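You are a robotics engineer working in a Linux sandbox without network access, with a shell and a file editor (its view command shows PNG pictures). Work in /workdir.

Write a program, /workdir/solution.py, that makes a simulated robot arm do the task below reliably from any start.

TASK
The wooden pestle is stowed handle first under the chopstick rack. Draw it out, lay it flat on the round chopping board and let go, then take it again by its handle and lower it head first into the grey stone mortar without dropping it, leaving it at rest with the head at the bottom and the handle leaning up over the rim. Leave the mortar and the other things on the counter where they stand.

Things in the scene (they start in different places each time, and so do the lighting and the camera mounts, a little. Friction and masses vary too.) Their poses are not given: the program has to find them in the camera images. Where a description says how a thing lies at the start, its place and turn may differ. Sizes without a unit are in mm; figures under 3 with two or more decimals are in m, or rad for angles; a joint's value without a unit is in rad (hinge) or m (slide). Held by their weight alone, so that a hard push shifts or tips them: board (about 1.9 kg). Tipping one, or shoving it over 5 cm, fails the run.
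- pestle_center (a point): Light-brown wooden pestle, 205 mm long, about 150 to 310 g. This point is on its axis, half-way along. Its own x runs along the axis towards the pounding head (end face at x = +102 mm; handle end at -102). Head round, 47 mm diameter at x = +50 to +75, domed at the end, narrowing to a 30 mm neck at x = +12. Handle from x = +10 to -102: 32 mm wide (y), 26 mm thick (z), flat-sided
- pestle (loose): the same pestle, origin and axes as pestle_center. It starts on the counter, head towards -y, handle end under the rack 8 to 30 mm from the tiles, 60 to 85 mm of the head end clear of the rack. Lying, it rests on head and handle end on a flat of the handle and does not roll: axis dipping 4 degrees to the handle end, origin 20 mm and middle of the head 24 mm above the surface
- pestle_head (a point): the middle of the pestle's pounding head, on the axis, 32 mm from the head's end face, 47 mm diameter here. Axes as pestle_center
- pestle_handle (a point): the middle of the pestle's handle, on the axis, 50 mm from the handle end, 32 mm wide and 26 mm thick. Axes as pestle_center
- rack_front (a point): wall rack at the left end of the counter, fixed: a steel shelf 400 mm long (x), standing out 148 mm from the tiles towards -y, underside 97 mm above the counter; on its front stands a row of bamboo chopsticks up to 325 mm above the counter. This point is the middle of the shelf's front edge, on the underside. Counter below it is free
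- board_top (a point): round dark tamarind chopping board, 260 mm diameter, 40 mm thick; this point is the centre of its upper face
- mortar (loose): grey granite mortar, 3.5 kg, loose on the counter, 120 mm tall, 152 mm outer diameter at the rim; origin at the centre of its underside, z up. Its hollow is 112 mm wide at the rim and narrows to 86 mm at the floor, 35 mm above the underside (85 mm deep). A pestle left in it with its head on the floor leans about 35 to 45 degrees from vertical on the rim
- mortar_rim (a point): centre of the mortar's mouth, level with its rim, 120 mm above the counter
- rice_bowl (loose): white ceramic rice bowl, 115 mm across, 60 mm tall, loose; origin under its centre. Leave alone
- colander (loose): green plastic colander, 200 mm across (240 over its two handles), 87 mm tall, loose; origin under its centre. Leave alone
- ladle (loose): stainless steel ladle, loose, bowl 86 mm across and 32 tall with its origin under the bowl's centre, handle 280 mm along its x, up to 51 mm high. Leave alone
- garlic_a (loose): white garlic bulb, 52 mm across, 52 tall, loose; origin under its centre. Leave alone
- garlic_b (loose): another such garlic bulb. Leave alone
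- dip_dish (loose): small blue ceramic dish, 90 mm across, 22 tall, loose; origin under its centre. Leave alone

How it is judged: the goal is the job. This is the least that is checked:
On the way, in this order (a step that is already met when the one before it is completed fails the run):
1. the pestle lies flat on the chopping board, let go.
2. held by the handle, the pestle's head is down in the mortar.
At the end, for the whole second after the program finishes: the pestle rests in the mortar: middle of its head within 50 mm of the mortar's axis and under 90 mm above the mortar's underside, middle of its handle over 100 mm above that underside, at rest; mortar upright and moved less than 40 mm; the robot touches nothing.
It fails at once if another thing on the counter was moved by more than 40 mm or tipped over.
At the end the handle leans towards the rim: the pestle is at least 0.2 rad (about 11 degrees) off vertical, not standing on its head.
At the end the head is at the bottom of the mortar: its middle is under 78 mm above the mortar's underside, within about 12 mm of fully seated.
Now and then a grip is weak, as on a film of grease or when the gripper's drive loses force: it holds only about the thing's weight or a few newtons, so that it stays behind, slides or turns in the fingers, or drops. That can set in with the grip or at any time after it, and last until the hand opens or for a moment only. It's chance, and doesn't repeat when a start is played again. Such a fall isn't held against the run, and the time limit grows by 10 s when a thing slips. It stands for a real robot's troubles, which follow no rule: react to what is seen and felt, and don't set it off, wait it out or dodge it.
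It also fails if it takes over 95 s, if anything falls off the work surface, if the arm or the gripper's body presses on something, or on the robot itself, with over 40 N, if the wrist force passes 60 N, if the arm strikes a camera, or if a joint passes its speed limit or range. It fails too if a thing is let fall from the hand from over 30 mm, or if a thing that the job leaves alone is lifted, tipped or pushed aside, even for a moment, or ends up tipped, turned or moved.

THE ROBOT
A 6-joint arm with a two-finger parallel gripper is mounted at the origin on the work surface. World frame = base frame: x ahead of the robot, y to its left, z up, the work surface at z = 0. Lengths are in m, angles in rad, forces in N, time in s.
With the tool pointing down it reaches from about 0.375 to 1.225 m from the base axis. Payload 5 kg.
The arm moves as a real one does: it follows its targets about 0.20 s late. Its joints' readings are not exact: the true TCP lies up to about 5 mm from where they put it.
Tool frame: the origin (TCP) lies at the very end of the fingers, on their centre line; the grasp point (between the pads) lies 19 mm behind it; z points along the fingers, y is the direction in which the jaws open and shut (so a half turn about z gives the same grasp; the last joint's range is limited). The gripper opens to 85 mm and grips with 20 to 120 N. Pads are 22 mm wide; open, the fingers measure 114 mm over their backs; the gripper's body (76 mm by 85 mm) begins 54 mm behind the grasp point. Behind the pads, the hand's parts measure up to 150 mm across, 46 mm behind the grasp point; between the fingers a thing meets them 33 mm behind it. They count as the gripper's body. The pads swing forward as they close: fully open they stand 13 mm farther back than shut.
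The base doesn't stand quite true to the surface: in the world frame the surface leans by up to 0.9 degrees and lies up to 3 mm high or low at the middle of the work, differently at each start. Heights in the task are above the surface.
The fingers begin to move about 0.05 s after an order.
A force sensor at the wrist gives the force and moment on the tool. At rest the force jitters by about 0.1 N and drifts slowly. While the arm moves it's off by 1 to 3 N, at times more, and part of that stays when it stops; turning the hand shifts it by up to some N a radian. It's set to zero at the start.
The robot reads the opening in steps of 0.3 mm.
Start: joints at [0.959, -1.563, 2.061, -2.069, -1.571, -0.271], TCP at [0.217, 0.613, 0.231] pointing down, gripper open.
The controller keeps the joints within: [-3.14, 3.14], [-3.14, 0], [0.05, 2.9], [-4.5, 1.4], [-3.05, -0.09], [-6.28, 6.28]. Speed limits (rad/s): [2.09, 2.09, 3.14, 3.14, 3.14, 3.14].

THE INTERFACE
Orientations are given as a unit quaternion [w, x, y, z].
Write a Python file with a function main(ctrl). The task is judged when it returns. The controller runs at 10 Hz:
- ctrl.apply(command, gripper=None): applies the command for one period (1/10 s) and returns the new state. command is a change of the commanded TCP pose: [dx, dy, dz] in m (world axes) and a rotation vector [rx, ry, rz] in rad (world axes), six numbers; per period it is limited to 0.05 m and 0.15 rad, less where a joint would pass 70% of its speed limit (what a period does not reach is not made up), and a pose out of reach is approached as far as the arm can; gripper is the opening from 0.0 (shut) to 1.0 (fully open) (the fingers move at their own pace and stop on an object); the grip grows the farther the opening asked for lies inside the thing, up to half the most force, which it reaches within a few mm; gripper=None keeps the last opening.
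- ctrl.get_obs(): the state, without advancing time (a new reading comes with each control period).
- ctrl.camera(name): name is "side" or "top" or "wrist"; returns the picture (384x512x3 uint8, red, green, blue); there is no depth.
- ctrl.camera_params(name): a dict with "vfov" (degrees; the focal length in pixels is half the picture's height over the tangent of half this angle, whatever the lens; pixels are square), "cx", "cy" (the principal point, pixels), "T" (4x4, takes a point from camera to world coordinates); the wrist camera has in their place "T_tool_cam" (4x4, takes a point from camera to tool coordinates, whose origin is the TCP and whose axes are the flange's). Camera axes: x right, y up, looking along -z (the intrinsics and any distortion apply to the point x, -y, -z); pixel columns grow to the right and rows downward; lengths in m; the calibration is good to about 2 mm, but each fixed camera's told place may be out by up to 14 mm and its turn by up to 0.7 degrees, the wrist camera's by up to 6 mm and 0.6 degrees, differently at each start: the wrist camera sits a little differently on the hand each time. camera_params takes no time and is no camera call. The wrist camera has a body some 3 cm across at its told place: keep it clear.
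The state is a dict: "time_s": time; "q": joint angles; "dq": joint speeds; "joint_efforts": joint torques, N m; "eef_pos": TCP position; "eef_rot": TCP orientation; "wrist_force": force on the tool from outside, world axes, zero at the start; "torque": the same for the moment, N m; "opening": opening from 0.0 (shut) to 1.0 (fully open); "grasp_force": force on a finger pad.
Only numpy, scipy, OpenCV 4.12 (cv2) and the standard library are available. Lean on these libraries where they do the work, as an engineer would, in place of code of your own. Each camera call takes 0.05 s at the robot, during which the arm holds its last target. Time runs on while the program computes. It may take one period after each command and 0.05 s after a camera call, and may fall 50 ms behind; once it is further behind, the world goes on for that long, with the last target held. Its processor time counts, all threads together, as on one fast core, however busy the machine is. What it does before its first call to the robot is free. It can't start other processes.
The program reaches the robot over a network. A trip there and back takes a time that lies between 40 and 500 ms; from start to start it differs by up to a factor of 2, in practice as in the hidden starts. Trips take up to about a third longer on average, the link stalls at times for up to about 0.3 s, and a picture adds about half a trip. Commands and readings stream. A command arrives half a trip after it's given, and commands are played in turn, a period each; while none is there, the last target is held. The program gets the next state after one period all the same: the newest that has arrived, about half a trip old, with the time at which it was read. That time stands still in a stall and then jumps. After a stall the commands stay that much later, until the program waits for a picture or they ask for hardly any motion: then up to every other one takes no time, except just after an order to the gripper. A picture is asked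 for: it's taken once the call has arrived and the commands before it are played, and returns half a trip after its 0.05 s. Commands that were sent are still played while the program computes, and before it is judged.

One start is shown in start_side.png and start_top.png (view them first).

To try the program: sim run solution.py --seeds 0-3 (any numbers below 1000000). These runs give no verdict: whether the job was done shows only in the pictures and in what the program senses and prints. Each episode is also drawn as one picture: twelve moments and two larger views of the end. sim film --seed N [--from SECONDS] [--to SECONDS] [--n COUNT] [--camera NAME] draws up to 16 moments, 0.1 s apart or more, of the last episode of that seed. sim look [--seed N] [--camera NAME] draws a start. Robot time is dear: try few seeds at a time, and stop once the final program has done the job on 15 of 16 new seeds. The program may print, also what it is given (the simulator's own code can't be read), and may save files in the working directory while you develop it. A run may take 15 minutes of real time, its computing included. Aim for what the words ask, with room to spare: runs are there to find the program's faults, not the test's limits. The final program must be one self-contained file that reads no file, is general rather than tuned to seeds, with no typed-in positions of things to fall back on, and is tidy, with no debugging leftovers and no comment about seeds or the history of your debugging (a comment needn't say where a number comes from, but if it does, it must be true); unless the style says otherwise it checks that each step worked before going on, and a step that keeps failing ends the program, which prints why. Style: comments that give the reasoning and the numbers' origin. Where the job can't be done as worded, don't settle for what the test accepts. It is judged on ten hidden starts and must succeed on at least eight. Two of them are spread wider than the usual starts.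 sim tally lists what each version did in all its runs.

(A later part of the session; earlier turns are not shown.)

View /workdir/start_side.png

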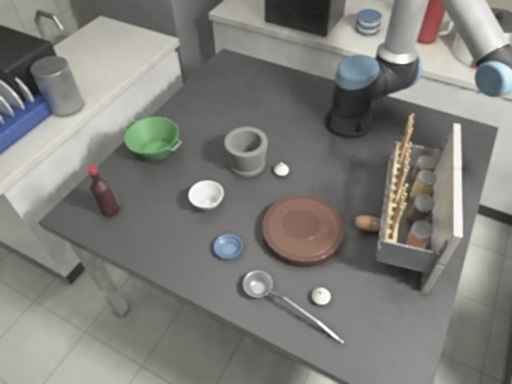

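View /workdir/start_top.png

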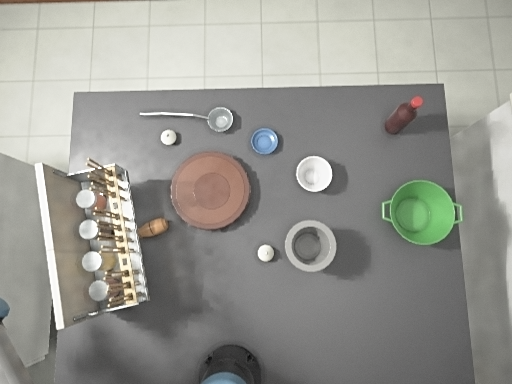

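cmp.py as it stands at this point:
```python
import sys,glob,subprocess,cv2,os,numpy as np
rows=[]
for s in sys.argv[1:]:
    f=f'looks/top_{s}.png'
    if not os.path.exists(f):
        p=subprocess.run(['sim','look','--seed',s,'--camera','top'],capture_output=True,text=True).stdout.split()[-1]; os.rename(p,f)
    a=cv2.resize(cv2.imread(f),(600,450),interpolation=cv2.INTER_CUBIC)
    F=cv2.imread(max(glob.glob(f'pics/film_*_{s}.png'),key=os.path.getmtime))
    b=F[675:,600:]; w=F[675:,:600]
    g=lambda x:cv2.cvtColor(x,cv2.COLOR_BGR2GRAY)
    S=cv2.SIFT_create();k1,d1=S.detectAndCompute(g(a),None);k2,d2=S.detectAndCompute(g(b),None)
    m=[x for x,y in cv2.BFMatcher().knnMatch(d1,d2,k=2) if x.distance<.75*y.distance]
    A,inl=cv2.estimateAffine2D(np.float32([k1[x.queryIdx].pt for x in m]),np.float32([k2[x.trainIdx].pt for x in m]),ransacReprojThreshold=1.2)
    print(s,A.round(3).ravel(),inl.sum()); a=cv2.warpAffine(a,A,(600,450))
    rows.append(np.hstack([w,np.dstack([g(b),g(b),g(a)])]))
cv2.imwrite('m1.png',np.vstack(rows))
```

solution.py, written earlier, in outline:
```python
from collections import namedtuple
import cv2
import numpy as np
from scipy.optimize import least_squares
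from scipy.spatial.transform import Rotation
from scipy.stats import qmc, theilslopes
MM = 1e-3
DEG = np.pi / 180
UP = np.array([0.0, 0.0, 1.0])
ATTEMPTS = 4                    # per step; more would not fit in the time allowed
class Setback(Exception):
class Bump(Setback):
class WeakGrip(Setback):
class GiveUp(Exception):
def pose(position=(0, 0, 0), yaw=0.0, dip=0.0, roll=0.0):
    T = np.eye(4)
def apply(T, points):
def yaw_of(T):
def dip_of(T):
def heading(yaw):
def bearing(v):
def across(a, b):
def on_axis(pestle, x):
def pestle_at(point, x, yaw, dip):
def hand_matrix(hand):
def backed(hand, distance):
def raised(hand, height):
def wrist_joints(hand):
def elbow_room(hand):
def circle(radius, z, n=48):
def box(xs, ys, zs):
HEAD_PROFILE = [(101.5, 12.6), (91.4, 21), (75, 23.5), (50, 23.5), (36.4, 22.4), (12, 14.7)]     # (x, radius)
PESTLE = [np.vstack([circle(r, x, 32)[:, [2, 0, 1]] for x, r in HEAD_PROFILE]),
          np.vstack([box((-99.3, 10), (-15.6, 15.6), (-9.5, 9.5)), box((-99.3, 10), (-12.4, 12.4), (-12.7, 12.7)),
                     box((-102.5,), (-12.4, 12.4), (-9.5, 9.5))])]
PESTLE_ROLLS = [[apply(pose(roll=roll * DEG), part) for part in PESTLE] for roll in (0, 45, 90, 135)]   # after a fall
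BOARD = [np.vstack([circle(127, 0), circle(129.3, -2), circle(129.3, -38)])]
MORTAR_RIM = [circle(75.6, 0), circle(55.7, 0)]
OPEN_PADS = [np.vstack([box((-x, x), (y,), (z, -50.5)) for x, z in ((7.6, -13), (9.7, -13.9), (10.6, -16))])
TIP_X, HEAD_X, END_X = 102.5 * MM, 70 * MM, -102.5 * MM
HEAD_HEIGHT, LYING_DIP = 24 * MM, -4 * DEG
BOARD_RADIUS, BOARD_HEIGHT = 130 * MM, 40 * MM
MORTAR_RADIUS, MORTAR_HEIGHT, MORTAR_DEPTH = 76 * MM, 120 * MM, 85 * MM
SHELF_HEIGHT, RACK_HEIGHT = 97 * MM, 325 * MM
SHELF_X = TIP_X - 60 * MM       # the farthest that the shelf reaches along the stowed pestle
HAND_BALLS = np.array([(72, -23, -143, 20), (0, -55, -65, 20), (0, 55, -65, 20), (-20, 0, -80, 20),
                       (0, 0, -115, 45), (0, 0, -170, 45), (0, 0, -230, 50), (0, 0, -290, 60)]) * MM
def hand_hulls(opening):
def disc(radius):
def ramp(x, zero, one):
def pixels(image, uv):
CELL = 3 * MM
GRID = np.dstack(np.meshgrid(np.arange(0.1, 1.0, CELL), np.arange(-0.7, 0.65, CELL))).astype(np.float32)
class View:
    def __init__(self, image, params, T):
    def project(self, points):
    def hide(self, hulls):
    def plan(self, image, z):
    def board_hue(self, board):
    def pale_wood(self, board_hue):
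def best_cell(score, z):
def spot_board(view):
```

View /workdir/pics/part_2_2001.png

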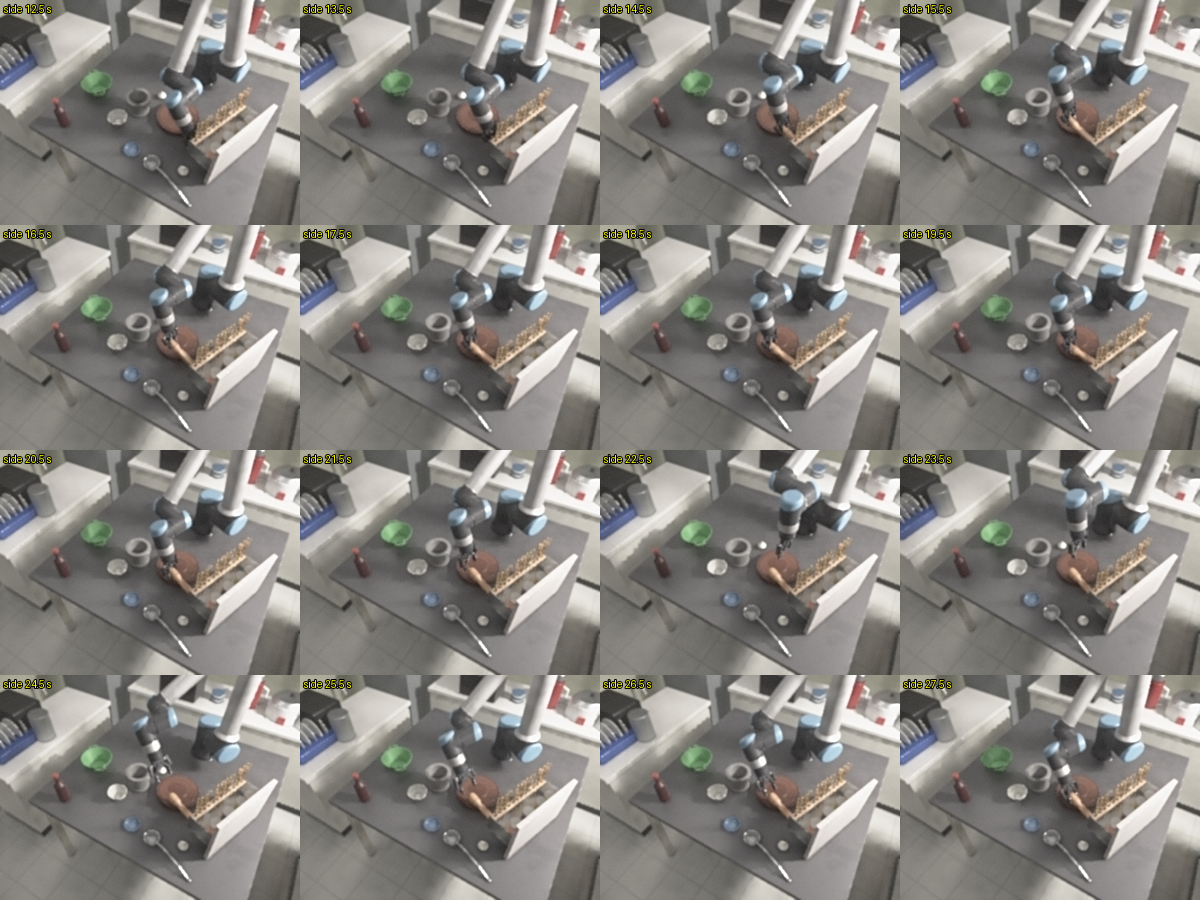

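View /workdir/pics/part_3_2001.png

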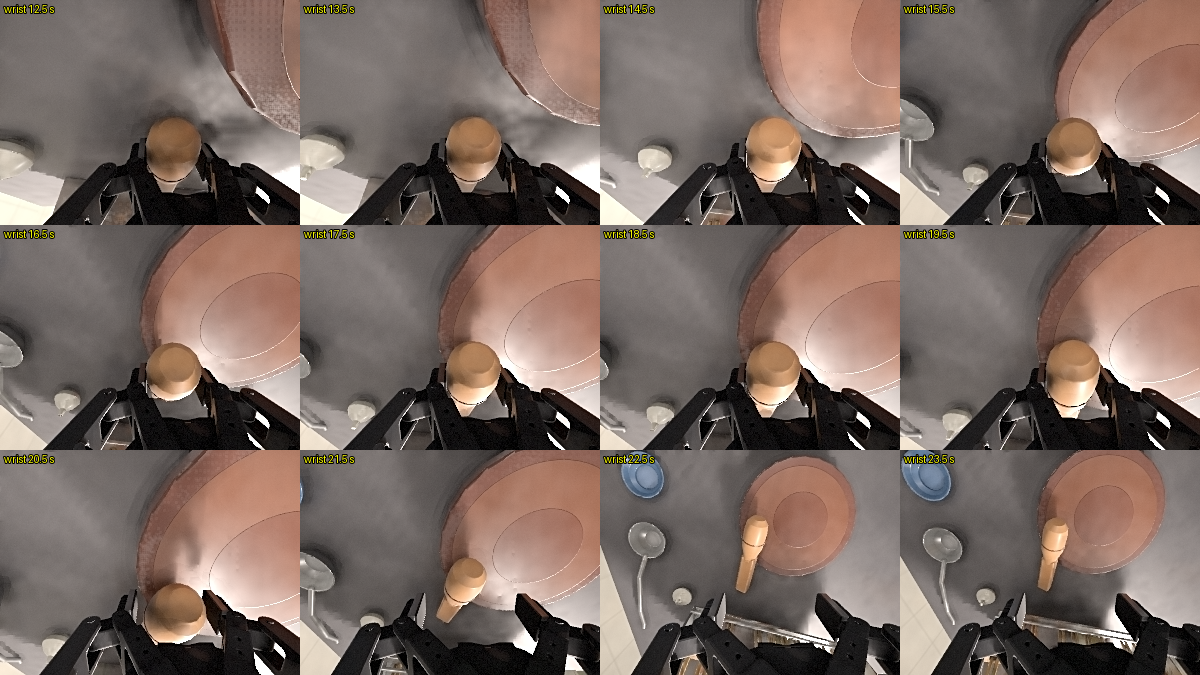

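```bash
cd /workdir && sim run solution.py --seeds 2004-2007 | grep -v drawn; python3 cmp.py 2004 2005 2006 2007 >/dev/null
```

View /workdir/m1.png

```text
seed 2004: ran (43.47 s, 0.56 s of it while the program computed)
  peaks (forces smoothed over 0.04 s; joint_speed as a share of its limit): {'wrist_N': 10.5, 'joint_speed': 0.37}
  printed:
    24.8 s: the pestle is flat on the board.
    42.1 s: the pestle is resting in the mortar.
seed 2005: ran (44.82 s, 0.39 s of it while the program computed)
  peaks (forces smoothed over 0.04 s; joint_speed as a share of its limit): {'wrist_N': 9.45, 'joint_speed': 0.35}
  printed:
    24.9 s: the pestle is flat on the board.
    43.4 s: the pestle is resting in the mortar.
seed 2006: ran (43.08 s, 0.54 s of it while the program computed)
  peaks (forces smoothed over 0.04 s; joint_speed as a share of its limit): {'wrist_N': 11.43, 'joint_speed': 0.4}
  printed:
    24.6 s: the pestle is flat on the board.
    41.7 s: the pestle is resting in the mortar.
seed 2007: ran (44.09 s, 0.47 s of it while the program computed)
  peaks (forces smoothed over 0.04 s; joint_speed as a share of its limit): {'wrist_N': 12.37, 'joint_speed': 0.31}
  printed:
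    24.6 s: the pestle is flat on the board.
    42.7 s: the pestle is resting in the mortar.
4 run
```

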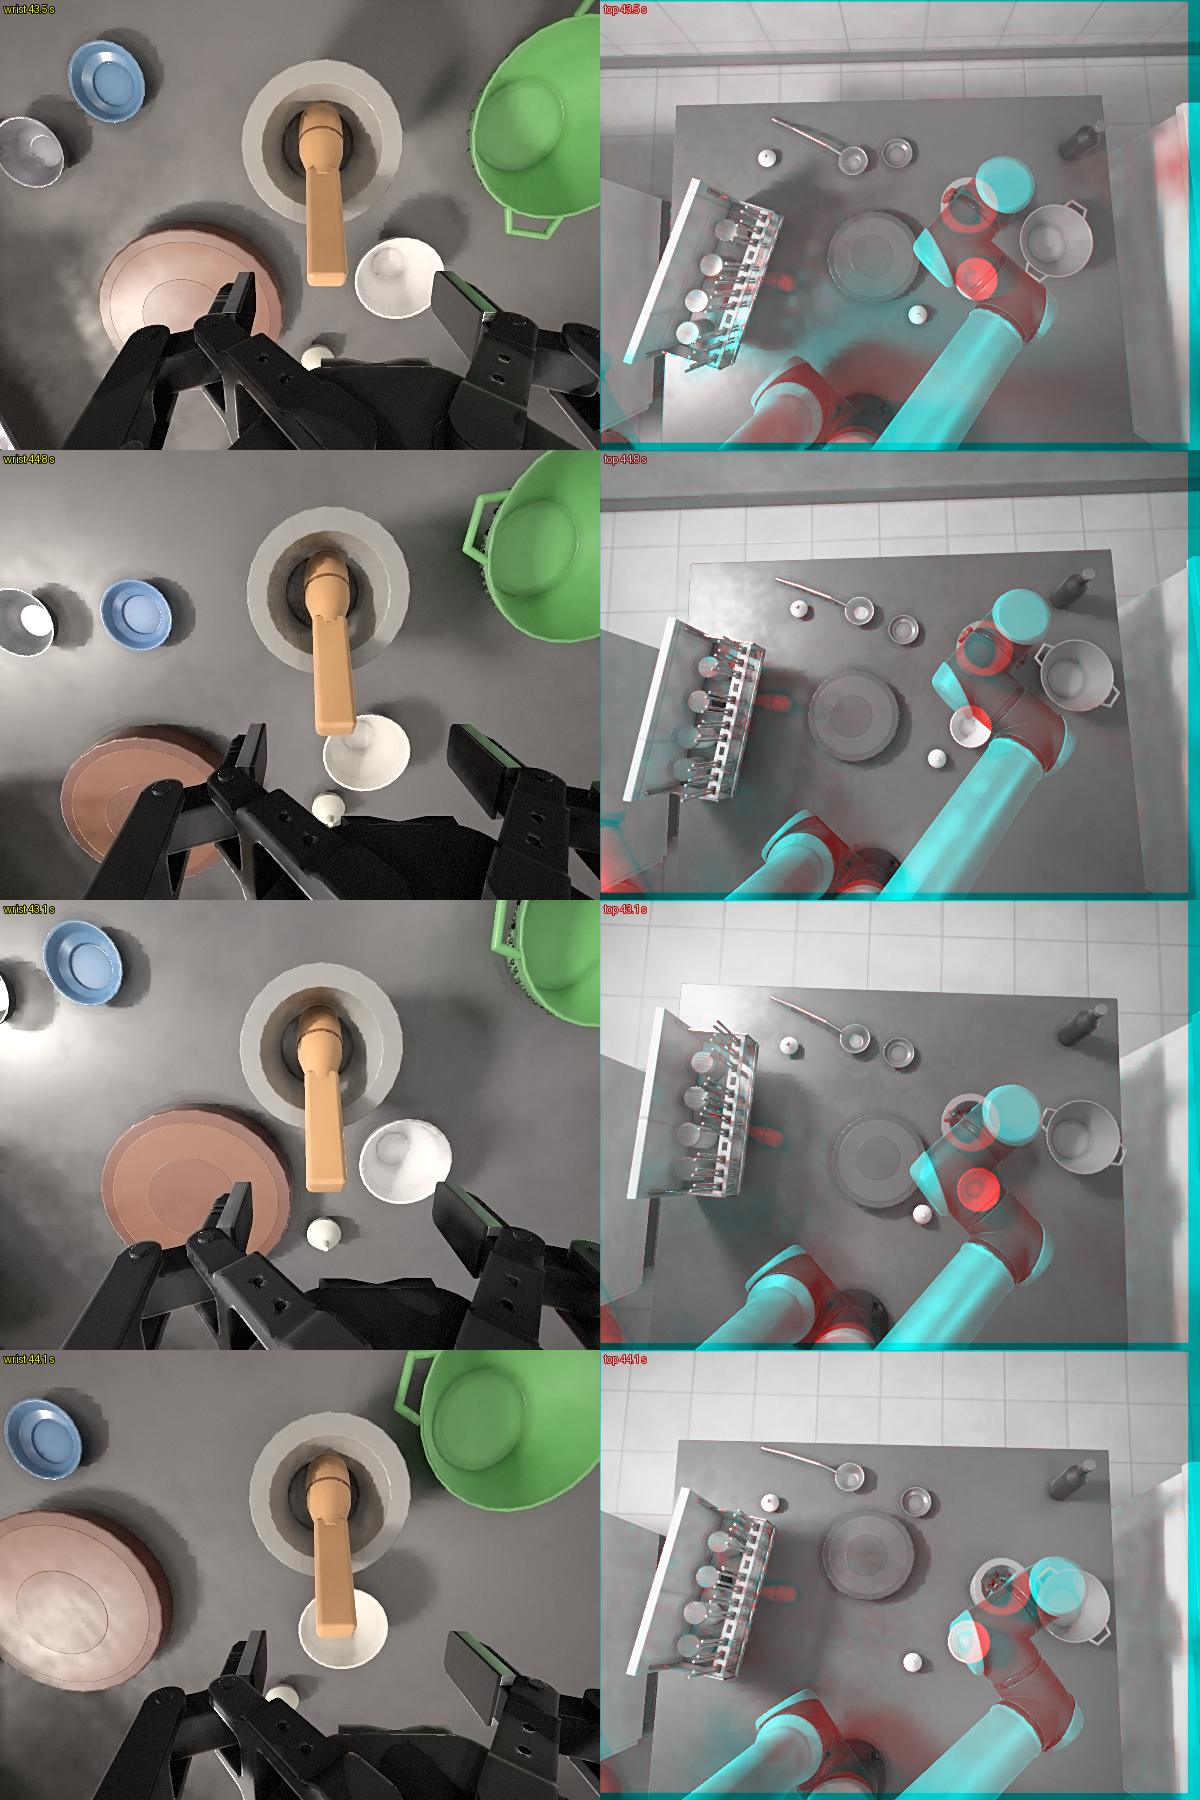

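```bash
cd /workdir && sim run solution.py --seeds 2008-2011 | grep -v drawn; python3 cmp.py 2008 2009 2010 2011 >/dev/null
```

View /workdir/m1.png

```text
seed 2008: ran (46.33 s, 0.52 s of it while the program computed)
  peaks (forces smoothed over 0.04 s; joint_speed as a share of its limit): {'wrist_N': 12.25, 'joint_speed': 0.47}
  printed:
    26.8 s: the pestle is flat on the board.
    44.9 s: the pestle is resting in the mortar.
seed 2009: ran (45.06 s, 0.46 s of it while the program computed)
  peaks (forces smoothed over 0.04 s; joint_speed as a share of its limit): {'wrist_N': 11.24, 'joint_speed': 0.32}
  printed:
    25.6 s: the pestle is flat on the board.
    43.7 s: the pestle is resting in the mortar.
seed 2010: ran (43.67 s, 0.3 s of it while the program computed)
  peaks (forces smoothed over 0.04 s; joint_speed as a share of its limit): {'wrist_N': 8.8, 'joint_speed': 0.36}
  printed:
    24.6 s: the pestle is flat on the board.
    42.3 s: the pestle is resting in the mortar.
seed 2011: ran (45.38 s, 0.62 s of it while the program computed)
  peaks (forces smoothed over 0.04 s; joint_speed as a share of its limit): {'wrist_N': 10.01, 'joint_speed': 0.34}
  printed:
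    25.9 s: the pestle is flat on the board.
    43.9 s: the pestle is resting in the mortar.
4 run
```

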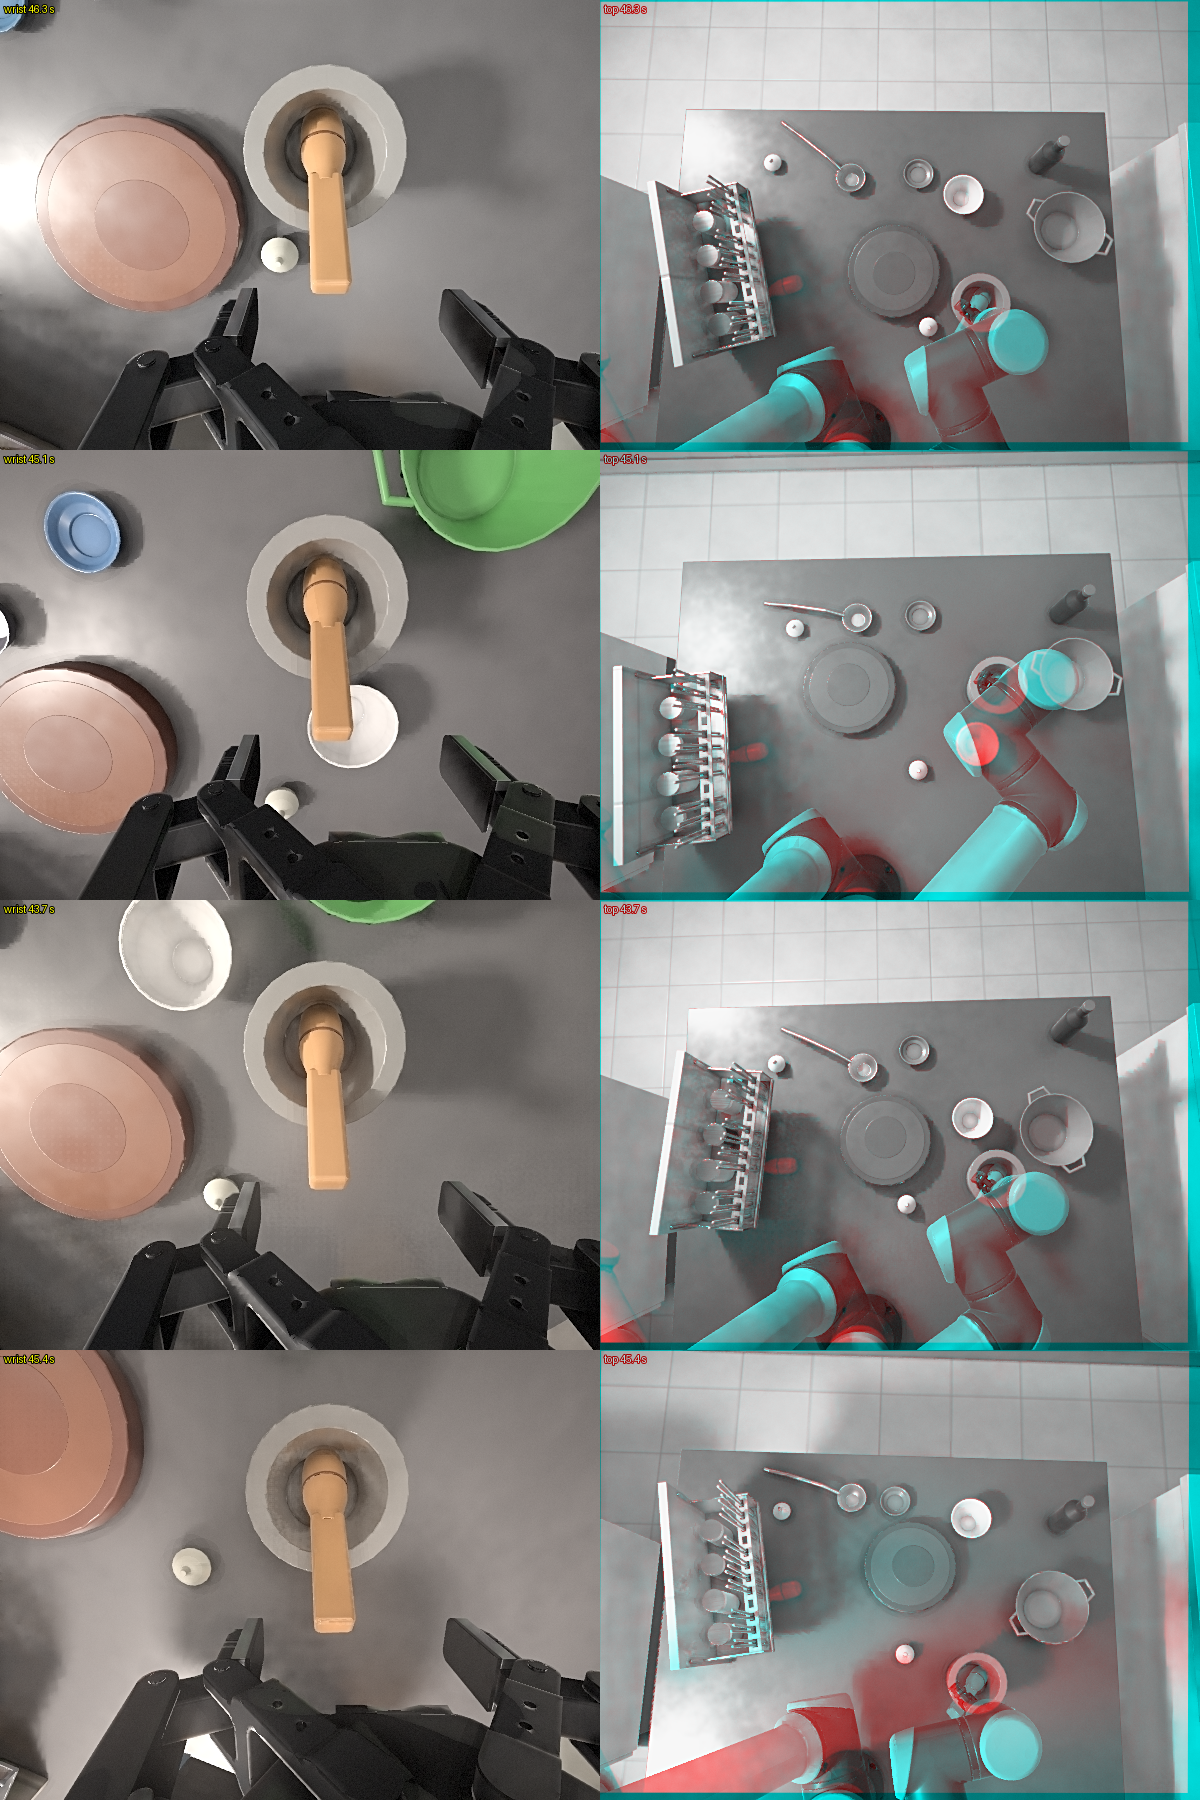

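```bash
cd /workdir && sim run solution.py --seeds 2012-2015 | grep -v drawn; python3 cmp.py 2012 2013 2014 2015 >/dev/null
```

View /workdir/m1.png

```text
seed 2012: ran (44.32 s, 0.42 s of it while the program computed)
  peaks (forces smoothed over 0.04 s; joint_speed as a share of its limit): {'wrist_N': 8.01, 'joint_speed': 0.36}
  printed:
    25.1 s: the pestle is flat on the board.
    43.0 s: the pestle is resting in the mortar.
seed 2013: ran (42.81 s, 0.49 s of it while the program computed)
  peaks (forces smoothed over 0.04 s; joint_speed as a share of its limit): {'wrist_N': 10.27, 'joint_speed': 0.37}
  printed:
    24.3 s: the pestle is flat on the board.
    41.4 s: the pestle is resting in the mortar.
seed 2014: ran (68.49 s, 1.04 s of it while the program computed)
  peaks (forces smoothed over 0.04 s; joint_speed as a share of its limit): {'wrist_N': 19.03, 'joint_speed': 0.32}
  printed:
    16.6 s: the pestle moved in the fingers.
    20.5 s: the pestle landed early.
    30.5 s: the pestle moved in the fingers.
    34.3 s: the pestle landed early.
    45.0 s: the pestle moved in the fingers.
    48.7 s: the pestle landed early.
    59.3 s: the pestle moved in the fingers.
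    63.0 s: the pestle landed early.
    Stopped: after 4 attempts the pestle is not flat on the board.
seed 2015: ran (43.6 s, 0.7 s of it while the program computed)
  peaks (forces smoothed over 0.04 s; joint_speed as a share of its limit): {'wrist_N': 8.49, 'joint_speed': 0.33}
  printed:
    24.0 s: the pestle is flat on the board.
    42.2 s: the pestle is resting in the mortar.
4 run
```

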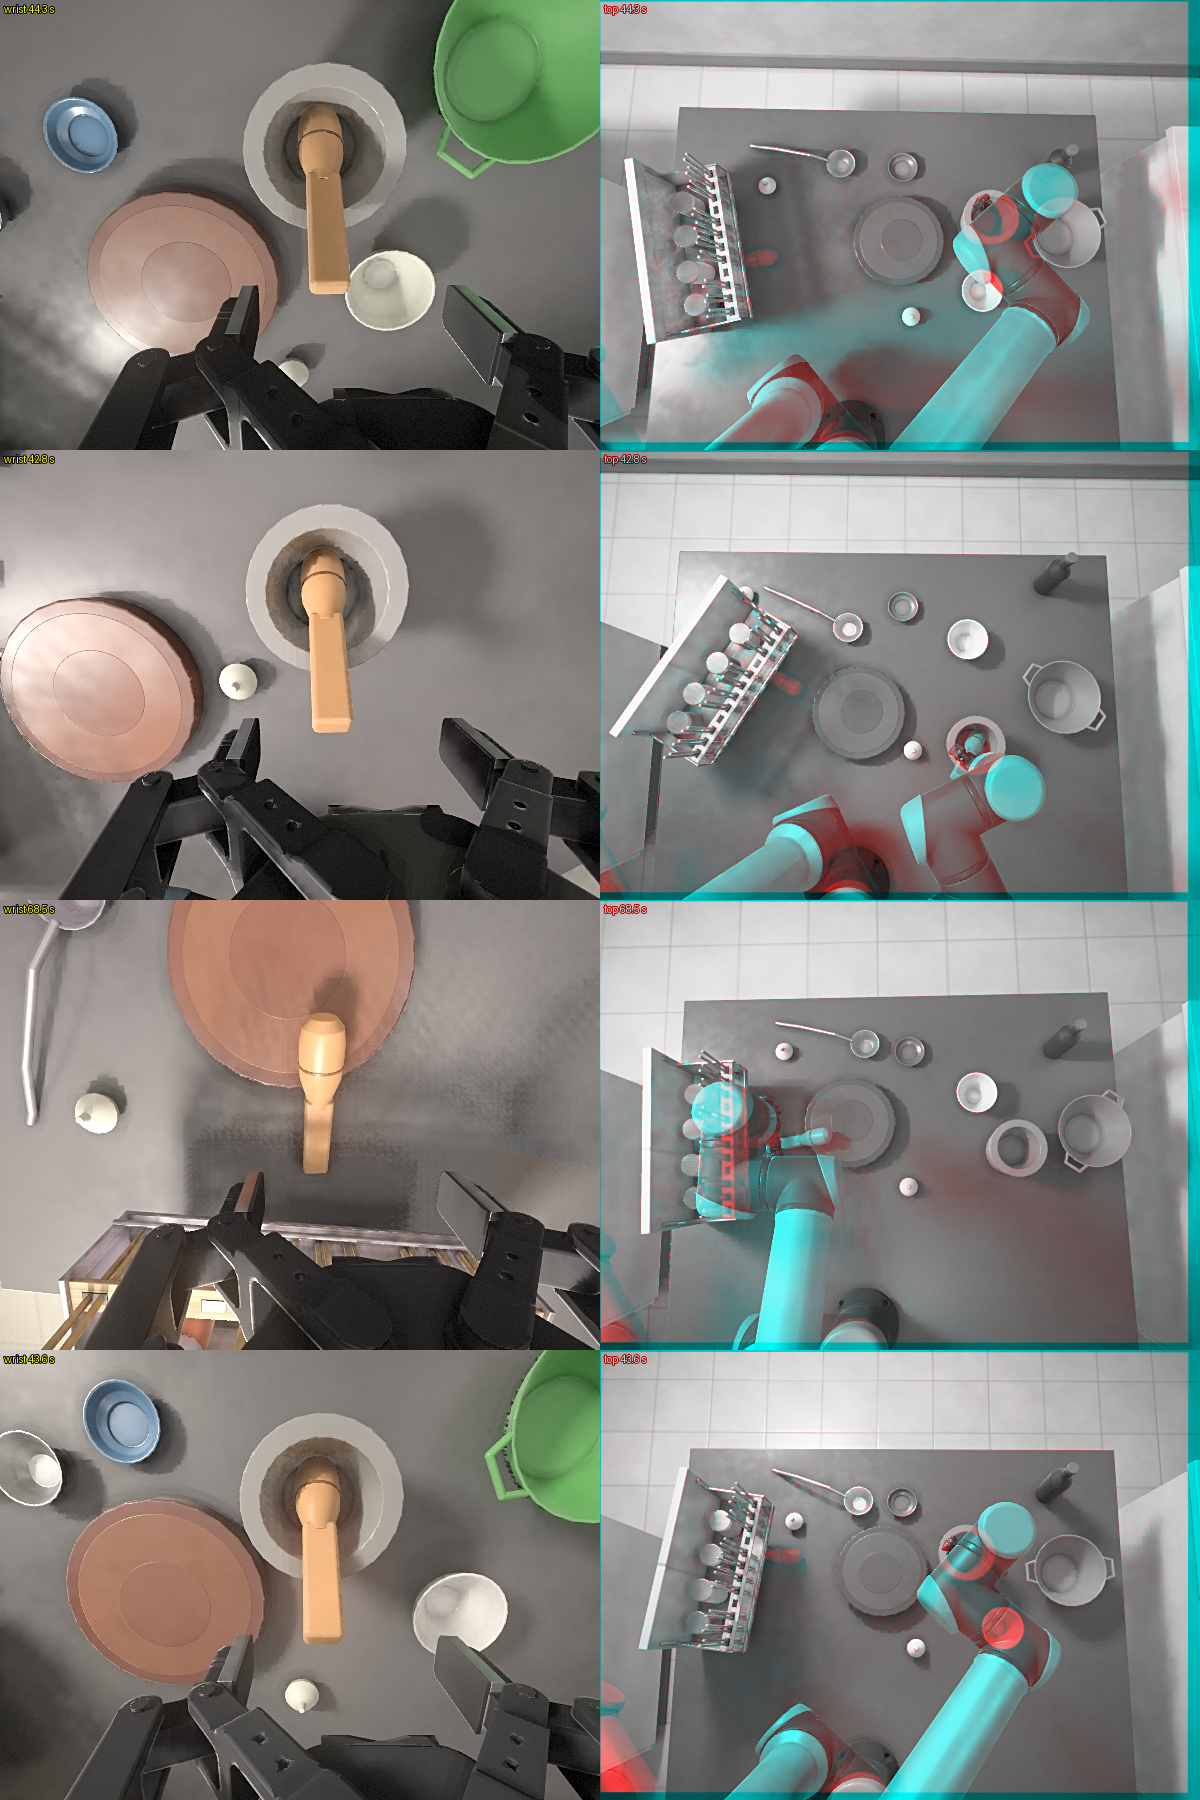

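```bash
cd /workdir && sim film --seed 2014 --from 13 --to 35.5 --n 16 --camera wrist; sim film --seed 2014 --from 16.2 --to 16.2 --n 1 --camera wrist; sim film --seed 2014 --from 30.2 --to 30.2 --n 1 --camera wrist
```

```text
picture: /workdir/pics/part_4_2014.png
picture: /workdir/pics/part_5_2014.png
picture: /workdir/pics/part_6_2014.png
```

View /workdir/pics/part_4_2014.png

View /workdir/pics/part_5_2014.png

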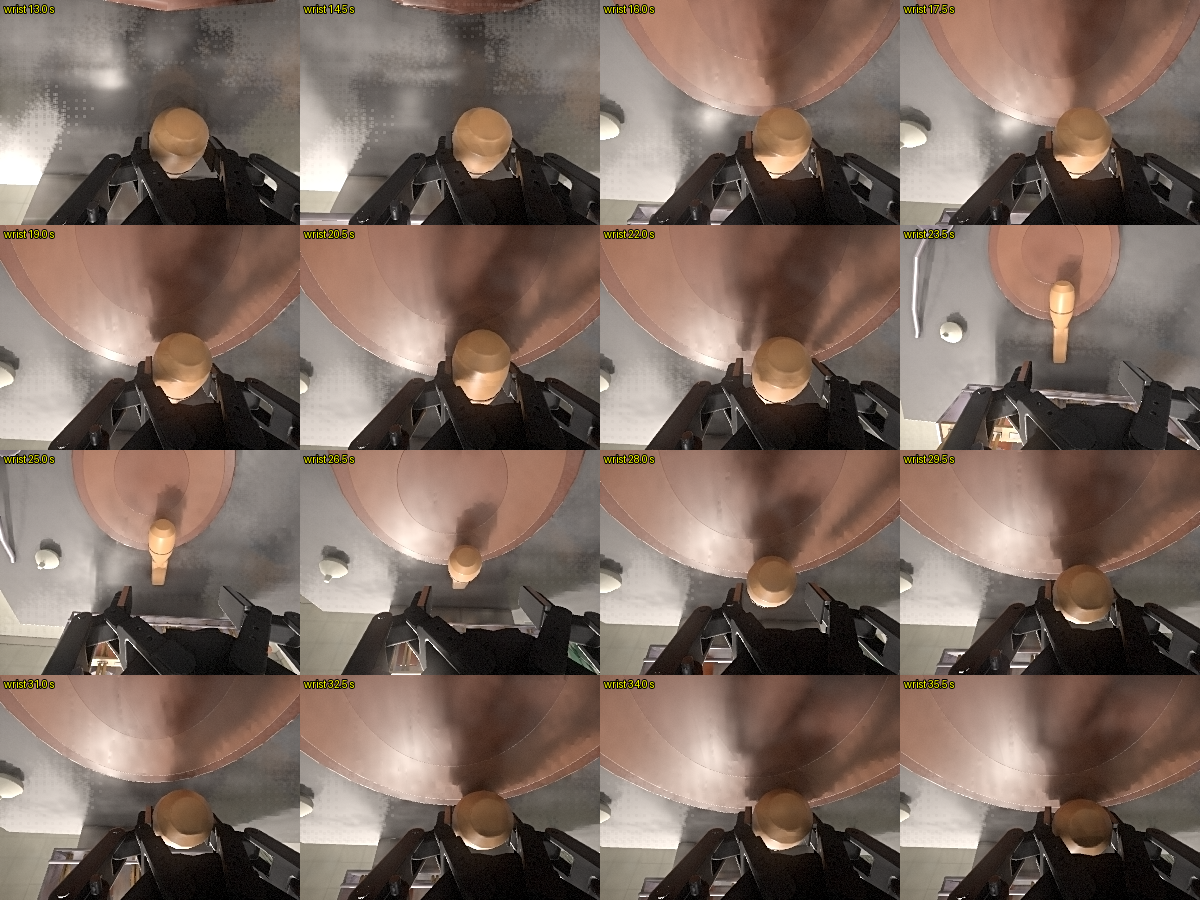

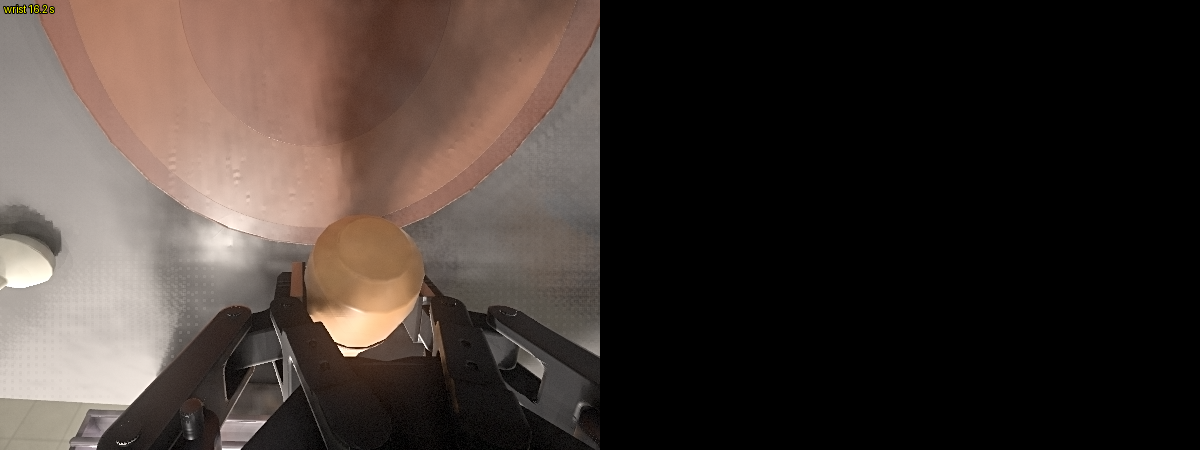

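```bash
cd /workdir && sim film --seed 2014 --from 6.6 --to 8.8 --n 12 --camera wrist; cat > hs.py <<'E'
from solution import *
import pickle,glob
for f in sorted(glob.glob('log/r_*')):
    L=pickle.load(open(f,'rb'))
    o=[]
    for t,n,v,parts,g,T,q,solid,a in L['fits']:
        if n=='head_is_steady':
            d=np.linalg.inv(g)@T;o.append('q%.2f d%s %.0f'%(q,np.round((on_axis(d,.062)-[.062,0,0])*1e3,1),dip_of(d)/DEG))
    print(f,np.round((L['job']['mount']-L['imgs'][1][1]['T_tool_cam'])[:3,3]*1e3,1),np.round(L['imgs'][1][1]['T_tool_cam'][:3,3]*1e3,1),L['imgs'][1][1]['vfov'],o)
E
python3 hs.py
```

```text
picture: /workdir/pics/part_7_2014.png
log/r_432_445.pk [ 2.4 -0.3 -3.6] [  72.5  -23.4 -143.1] 71.98712356990882 ['q0.90 d[-0.5  0.7 -0.4] 0', 'q0.85 d[0.3 0.  0.2] -1']
log/r_439_523.pk [ 3.2  1.2 -6.3] [  72.5  -23.4 -143.1] 71.98712356990882 ['q0.85 d[-1.4 -0.3 -1.5] -1', 'q0.79 d[4.4 1.4 1.6] -5']
log/r_458_517.pk [1.7 0.6 0. ] [  72.5  -23.4 -143.1] 71.98712356990882 ['q0.95 d[ 0.   0.4 -0.5] 0', 'q0.90 d[-0.3 -0.1 -0.2] -1']
log/r_459_605.pk [-2.5 -2.5 -1.8] [  72.5  -23.4 -143.1] 71.98712356990882 []
log/r_463_388.pk [ 4.3  4.  -2.5] [  72.5  -23.4 -143.1] 71.98712356990882 ['q0.90 d[ 0.5 -0.8  0. ] -0', 'q0.83 d[-0.8 -0.1 -0.4] 0']
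log/r_463_389.pk [ 4.3  3.7 -1.6] [  72.5  -23.4 -143.1] 71.98712356990882 ['q0.79 d[ 1.  -0.6  0.2] -0', 'q0.86 d[-1.1 -0.2 -0.6] -0']
log/r_471_602.pk [ 0.3 -0.9 -3.5] [  72.5  -23.4 -143.1] 71.98712356990882 []
log/r_476_439.pk [-1.9 -4.9 -0.1] [  72.5  -23.4 -143.1] 71.98712356990882 ['q0.78 d[-0.7  0.6  0.1] 0', 'q0.65 d[-0.2  0.3 -0.1] -4']
log/r_486_593.pk [ 0.3  0.5 -5. ] [  72.5  -23.4 -143.1] 71.98712356990882 ['q0.97 d[-0.1  0.5 -0.9] -2', 'q1.00 d[-1.8 -0.3 -0.8] 2']
log/r_505_519.pk [ 3.5 -1.6  2. ] [  72.5  -23.4 -143.1] 71.98712356990882 []
log/r_515_369.pk [ 0.5 -1.3  1.5] [  72.5  -23.4 -143.1] 71.98712356990882 []
log/r_517_639.pk [ 4.6 -1.6  1. ] [  72.5  -23.4 -143.1] 71.98712356990882 ['q0.72 d[ 3.4 -0.2  1.2] -4', 'q0.89 d[-0.8 -0.4 -0. ] 3']
log/r_522_557.pk [2.5 0.8 0. ] [  72.5  -23.4 -143.1] 71.98712356990882 ['q0.77 d[1.4 0.5 0.7] -1', 'q0.79 d[-0.7 -0.2 -1. ] -2']
log/r_526_398.pk [-0.3  5.8 -1.7] [  72.5  -23.4 -143.1] 71.98712356990882 ['q0.74 d[-0.7  0.4  0.3] 1', 'q0.73 d[2.5 0.4 1. ] -3']
log/r_551_589.pk [ 6.  -2.9 -1.5] [  72.5  -23.4 -143.1] 71.98712356990882 ['q0.88 d[ 0.2  0.4 -1.2] 0', 'q0.95 d[-0.4 -0.2 -1.1] -2']
log/r_567_679.pk [ 1.2 -4.3  0.5] [  72.5  -23.4 -143.1] 71.98712356990882 ['q1.00 d[ 1.1 -0.1  0.3] -3', 'q0.88 d[-0.6 -0.1 -0.3] 0']
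log/r_575_510.pk [0.5 3.2 3.7] [  72.5  -23.4 -143.1] 71.98712356990882 []
log/r_576_510.pk [1.9 3.7 3.1] [  72.5  -23.4 -143.1] 71.98712356990882 []
log/r_577_511.pk [ 3.8  2.9 -0.4] [  72.5  -23.4 -143.1] 71.98712356990882 ['q0.48 d[ 6.2 -1.   1.9] -3', 'q0.62 d[7.5 1.  5. ] 1']
log/r_577_512.pk [3.9 2.5 1. ] [  72.5  -23.4 -143.1] 71.98712356990882 ['q0.93 d[-2.2  0.7 -1.4] 1', 'q0.77 d[-2.2  0.8  0.3] 0']
log/r_605_562.pk [ 1.9 -1.3  2.9] [  72.5  -23.4 -143.1] 71.98712356990882 ['q0.96 d[ 0.7  0.1 -0.8] -0', 'q0.91 d[ 0.2  0.1 -0.1] -1']
log/r_605_624.pk [ 1.3 -3.4  4.7] [  72.5  -23.4 -143.1] 71.98712356990882 []
log/r_639_319.pk [ 2.2 -3.6  0.1] [  72.5  -23.4 -143.1] 71.98712356990882 ['q0.98 d[1.5 0.8 0.6] -2', 'q0.93 d[-0.4 -0.1 -0.2] -0']
log/r_682_498.pk [ 1.6 -3.6 -1.2] [  72.5  -23.4 -143.1] 71.98712356990882 ['q0.83 d[-0.8  0.3 -1.1] 0', 'q0.83 d[-0.3 -0.1 -0.1] 0']
```

View /workdir/pics/part_7_2014.png

```bash
cd /workdir && sim film --seed 2014 --from 7.8 --to 7.8 --n 1 --camera wrist; sim film --seed 2014 --from 13.4 --to 13.4 --n 1 --camera wrist; sim look --seed 2014 --camera wrist;  sim film --seed 2014 --from 0 --to 0 --n 1 --camera wrist
```

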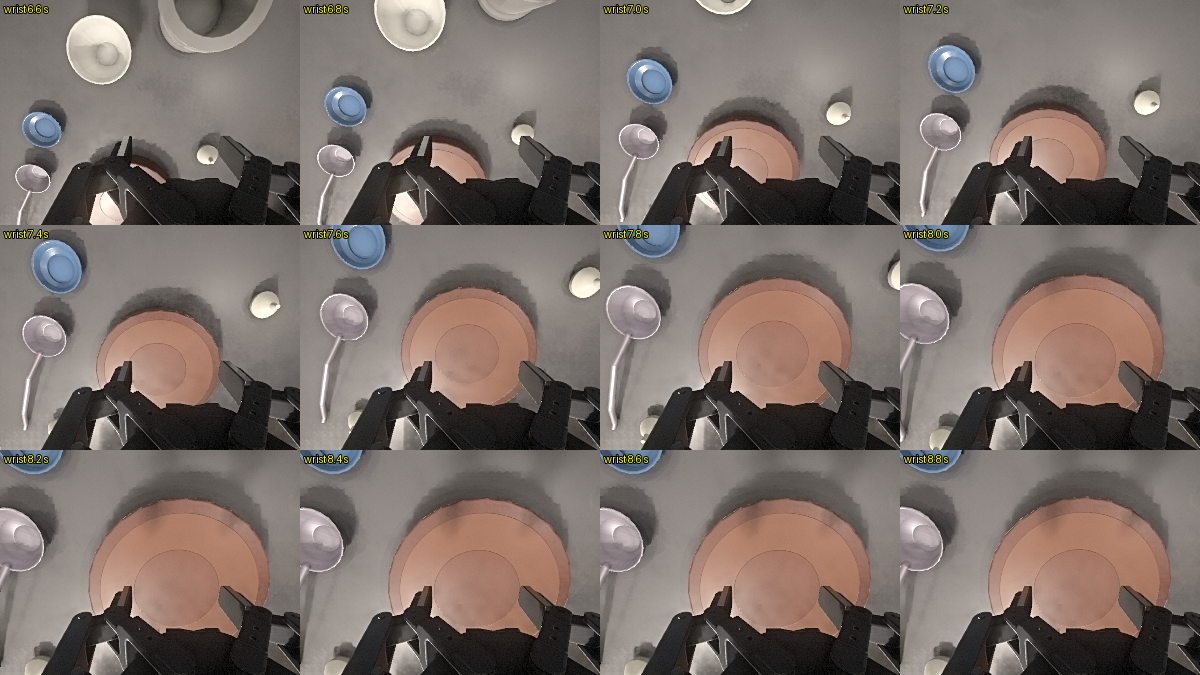

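```text
picture: /workdir/pics/part_8_2014.png
picture: /workdir/pics/part_9_2014.png
picture: /workdir/pics/look_187.png
picture: /workdir/pics/part_10_2014.png
```

```bash
cd /workdir && sim film --seed 2014 --from 8.6 --to 8.6 --n 1 --camera wrist; cat > rp2.py <<'E'
from solution import *
import pickle
L=pickle.load(open('log/r_605_562.pk','rb'));lens=L['imgs'][1][1];m0=np.array(lens['T_tool_cam'])
g=lambda x:cv2.cvtColor(x,cv2.COLOR_BGR2GRAY)
a=cv2.imread('pics/part_10_2014.png')[:,:600];b=cv2.imread('pics/look_187.png')
S=cv2.SIFT_create();k1,d1=S.detectAndCompute(g(a),None);k2,d2=S.detectAndCompute(g(b),None)
m=[x for x,y in cv2.BFMatcher().knnMatch(d1,d2,k=2) if x.distance<.75*y.distance]
A,inl=cv2.estimateAffinePartial2D(np.float32([k1[x.queryIdx].pt for x in m]),np.float32([k2[x.trainIdx].pt for x in m]),ransacReprojThreshold=1);print(A,inl.sum(),lens['cx'],lens['cy'])
im=lambda k:cv2.warpAffine(cv2.imread(f'pics/part_{k}_2014.png')[:,:600],A,(512,384))[...,::-1].copy()
v=View(im(11),lens,m0);pads,q=fit([v],[1-v.wood],OPEN_PADS,pose(),(7,7,6),yaw=.4);print('pads',pads[:3,3]*1e3,q)
mount=np.linalg.inv(pads)@m0;hue=np.median(v.hue[120:200,250:340]);print(hue)
out=[]
o=im(11)
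for p in OPEN_PADS:cv2.polylines(o,[cv2.convexHull(v.project(apply(pads,p)).astype(np.int32))],True,(0,255,0))
out.append(o)
for k,dip in((9,-4),(5,-4),(6,-18)):
    P=pestle_at([0,0,0],.062,0,dip*DEG);T=hand_matrix(Job.grasp(P,HEAD_GRIP,35*DEG))
    o=im(k);v=View(o,lens,T@mount);v.hide([apply(T,h) for h in hand_hulls(.53)])
    for sp in((6,1,7),(6,4,7)):
        F,q=fit([v],[v.pale_wood(hue)],PESTLE,P,sp,0,10,.062);d=np.linalg.inv(P)@F;print(k,sp,round(q,2),((on_axis(d,.062)-[.062,0,0])*1e3).round(1),round(dip_of(d)/DEG,1))
    for X,c in((P,(255,0,0)),(F,(0,255,0))):
        p,_=outline(v,PESTLE,X,True)
        for u in v.project(apply(X,p)):o[int(u[1]),int(u[0])]=c
    out.append(o)
cv2.imwrite('m1.png',cv2.resize(np.hstack([out[0][150:330,130:480]]+[o[150:330,220:390] for o in out[1:]]),None,fx=2,fy=2)[...,::-1])
E
python3 rp2.py
```

View /workdir/m1.png

```text
picture: /workdir/pics/part_11_2014.png
[[ 8.62615472e-01  1.70758452e-05 -4.34307423e+00]
 [-1.70758452e-05  8.62615472e-01 -1.92002943e+00]] 51 253.9726635306653 191.72703715835803
pads [ 4.784203   -3.51756599 -2.88840982] 0.6236559139784946
18.647501
9 (6, 1, 7) 0.73 [ 8.7 -1.5  3.4] -11.2
9 (6, 4, 7) 0.91 [-0.8 -5.5 -0.5] -3.0
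5 (6, 1, 7) 0.7 [ 7.8 -1.5  3.1] -9.9
5 (6, 4, 7) 0.88 [-0.6 -5.5 -0.5] -3.6
6 (6, 1, 7) 0.29 [-2.  -0.3  4.1] -1.3
6 (6, 4, 7) 0.82 [-1.3 -5.5  0.5] -3.8
```

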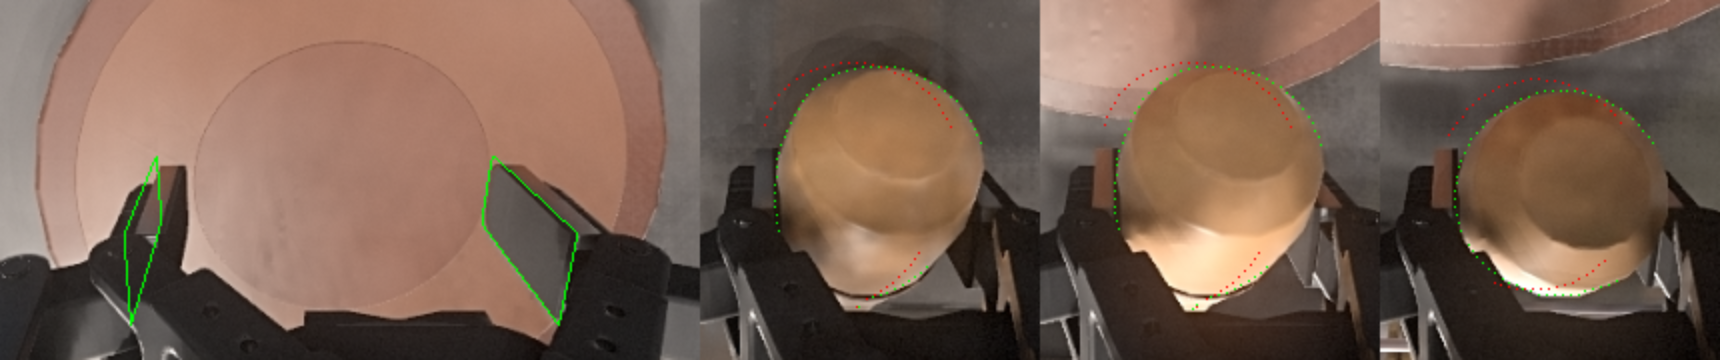

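```bash
cd /workdir && cat > cal.py <<'E'
from solution import *
import pickle,glob
r=np.random.default_rng(0);res=[];off=[]
for f in sorted(glob.glob('log/r_*')):
    L=pickle.load(open(f,'rb'));im,lens,T=L['imgs'][1];m0=np.array(lens['T_tool_cam'])
    v=View(im,lens,m0);p,q=fit([v],[1-v.wood],OPEN_PADS,pose(),(7,7,6),yaw=.4);true=np.linalg.inv(p)@m0;off.append(p[:3,3]*1e3)
    print(f,round(lens['cx'],1),round(lens['cy'],1),round(lens['vfov'],2),(p[:3,3]*1e3).round(1),round(q,2))
    for k in range(30):
        d=r.uniform(-1,1,3)*[6,10,5]*MM
        v.T=pose(d)@true;p2,q2=fit([v],[1-v.wood],OPEN_PADS,pose(),(7,7,6),yaw=.4);res.append([*d*1e3,np.linalg.norm(p2[:3,3]-d)*1e3,abs(p2[1,3]-d[1])*1e3,q2])
res=np.array(res);print(np.std(off,0),np.mean(off,0))
for lo in range(-10,10,2):
    m=(res[:,1]>lo)&(res[:,1]<lo+2);print(lo,m.sum(),'y err>2.5: %.2f'%(res[m,4]>2.5).mean(),'err>3.5: %.2f'%(res[m,3]>3.5).mean())
E
python3 cal.py
```

```text
log/r_432_445.pk 254.0 191.7 71.99 [-2.5 -0.   3.6] 0.68
log/r_439_523.pk 254.0 191.7 71.99 [-3.1 -1.1  6.3] 0.7
log/r_458_517.pk 254.0 191.7 71.99 [-1.7 -0.7 -0. ] 0.77
log/r_459_605.pk 254.0 191.7 71.99 [2.  2.6 2.8] 0.73
log/r_463_388.pk 254.0 191.7 71.99 [-4.3 -3.8  2.5] 0.64
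log/r_463_389.pk 254.0 191.7 71.99 [-4.3 -3.7  1.6] 0.62
log/r_471_602.pk 254.0 191.7 71.99 [-0.6  1.2  4.1] 0.59
log/r_476_439.pk 254.0 191.7 71.99 [1.8 4.7 0.1] 0.7
log/r_486_593.pk 254.0 191.7 71.99 [-0.4 -0.9  5. ] 0.71
log/r_505_519.pk 254.0 191.7 71.99 [-5.5  2.1  0.6] 0.64
log/r_515_369.pk 254.0 191.7 71.99 [-1.1  1.2 -0.9] 0.67
log/r_517_639.pk 254.0 191.7 71.99 [-4.5  1.8 -1. ] 0.63
log/r_522_557.pk 254.0 191.7 71.99 [-2.5 -1.  -0. ] 0.68
log/r_526_398.pk 254.0 191.7 71.99 [ 0.2 -6.1  1.7] 0.72
log/r_551_589.pk 254.0 191.7 71.99 [-6.1  2.8  1.5] 0.6
log/r_567_679.pk 254.0 191.7 71.99 [-1.3  4.  -0.5] 0.52
log/r_575_510.pk 254.0 191.7 71.99 [-3.9 -3.1  0.5] 0.84
log/r_576_510.pk 254.0 191.7 71.99 [-4.  -3.1  0.5] 0.85
log/r_577_511.pk 254.0 191.7 71.99 [-3.8 -3.1  0.4] 0.8
log/r_577_512.pk 254.0 191.7 71.99 [-4.  -2.8 -1. ] 0.73
log/r_605_562.pk 254.0 191.7 71.99 [-1.9  1.1 -2.9] 0.71
log/r_605_624.pk 254.0 191.7 71.99 [-1.9  3.  -2.5] 0.74
log/r_639_319.pk 254.0 191.7 71.99 [-2.2  3.5 -0.1] 0.75
log/r_682_498.pk 254.0 191.7 71.99 [-1.7  3.2  1.2] 0.69
[2.03788593 2.89976329 2.1804611 ] [-2.38884037  0.08421392  0.98465382]
-10 68 y err>2.5: 0.04 err>3.5: 0.04
-8 65 y err>2.5: 0.00 err>3.5: 0.02
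-6 75 y err>2.5: 0.00 err>3.5: 0.01
-4 72 y err>2.5: 0.01 err>3.5: 0.04
-2 79 y err>2.5: 0.01 err>3.5: 0.04
0 81 y err>2.5: 0.04 err>3.5: 0.04
2 56 y err>2.5: 0.02 err>3.5: 0.02
4 72 y err>2.5: 0.00 err>3.5: 0.00
6 82 y err>2.5: 0.00 err>3.5: 0.00
8 70 y err>2.5: 0.09 err>3.5: 0.09
```

```bash
cd /workdir && md5sum solution.py; grep -n -i -E "seed|debug|open\(|pickle|TODO" solution.py; sim tally | tail -40
```

```text
debd80d17307f6df16c8a8ae67e4eacf  solution.py
332:TRIALS = 2 * qmc.Sobol(5, seed=1).random(1024) - 1
versions 1-2: 4 runs
version 3, p1.py: 2 runs, on seeds 1-2; peak wrist force 2 N, highest fall 0 mm, largest shift of a thing to be left alone 0 mm
version 4, dev.py: 1 runs, on seeds 1; peak wrist force 9 N, highest fall 0 mm, largest shift of a thing to be left alone 0 mm
version 5, dev.py: 2 runs, on seeds 1-2; peak wrist force 11 N, highest fall 0 mm, largest shift of a thing to be left alone 0 mm
version 6, dev.py: 4 runs, on seeds 3-6; peak wrist force 25 N, highest fall 6 mm, largest shift of a thing to be left alone 0 mm
version 7, dev.py: 4 runs, on seeds 7-10; peak wrist force 2 N, highest fall 0 mm, largest shift of a thing to be left alone 0 mm
version 8, dev.py: 4 runs, on seeds 7-10; peak wrist force 48 N, highest fall 1 mm, largest shift of a thing to be left alone 0 mm
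version 9, dev.py: 8 runs, on seeds 1,7-10; peak wrist force 23 N, highest fall 82 mm, largest shift of a thing to be left alone 0 mm
version 10, dev.py: 4 runs, on seeds 1,8-10; peak wrist force 19 N, highest fall 160 mm, largest shift of a thing to be left alone 3 mm
version 11, dev.py: 6 runs, on seeds 125,135,138,142,168,197; peak wrist force 21 N, highest fall 0 mm, largest shift of a thing to be left alone 0 mm
version 12, solution.py: 4 runs, on seeds 1000-1003; peak wrist force 14 N, highest fall 0 mm, largest shift of a thing to be left alone 0 mm
version 13, dev.py: 4 runs, on seeds 11,121,172,1002; peak wrist force 14 N, highest fall 0 mm, largest shift of a thing to be left alone 0 mm
version 14, solution.py as it stands: 16 runs, on seeds 2000-2015; peak wrist force 19 N, highest fall 1 mm, largest shift of a thing to be left alone 0 mm
```

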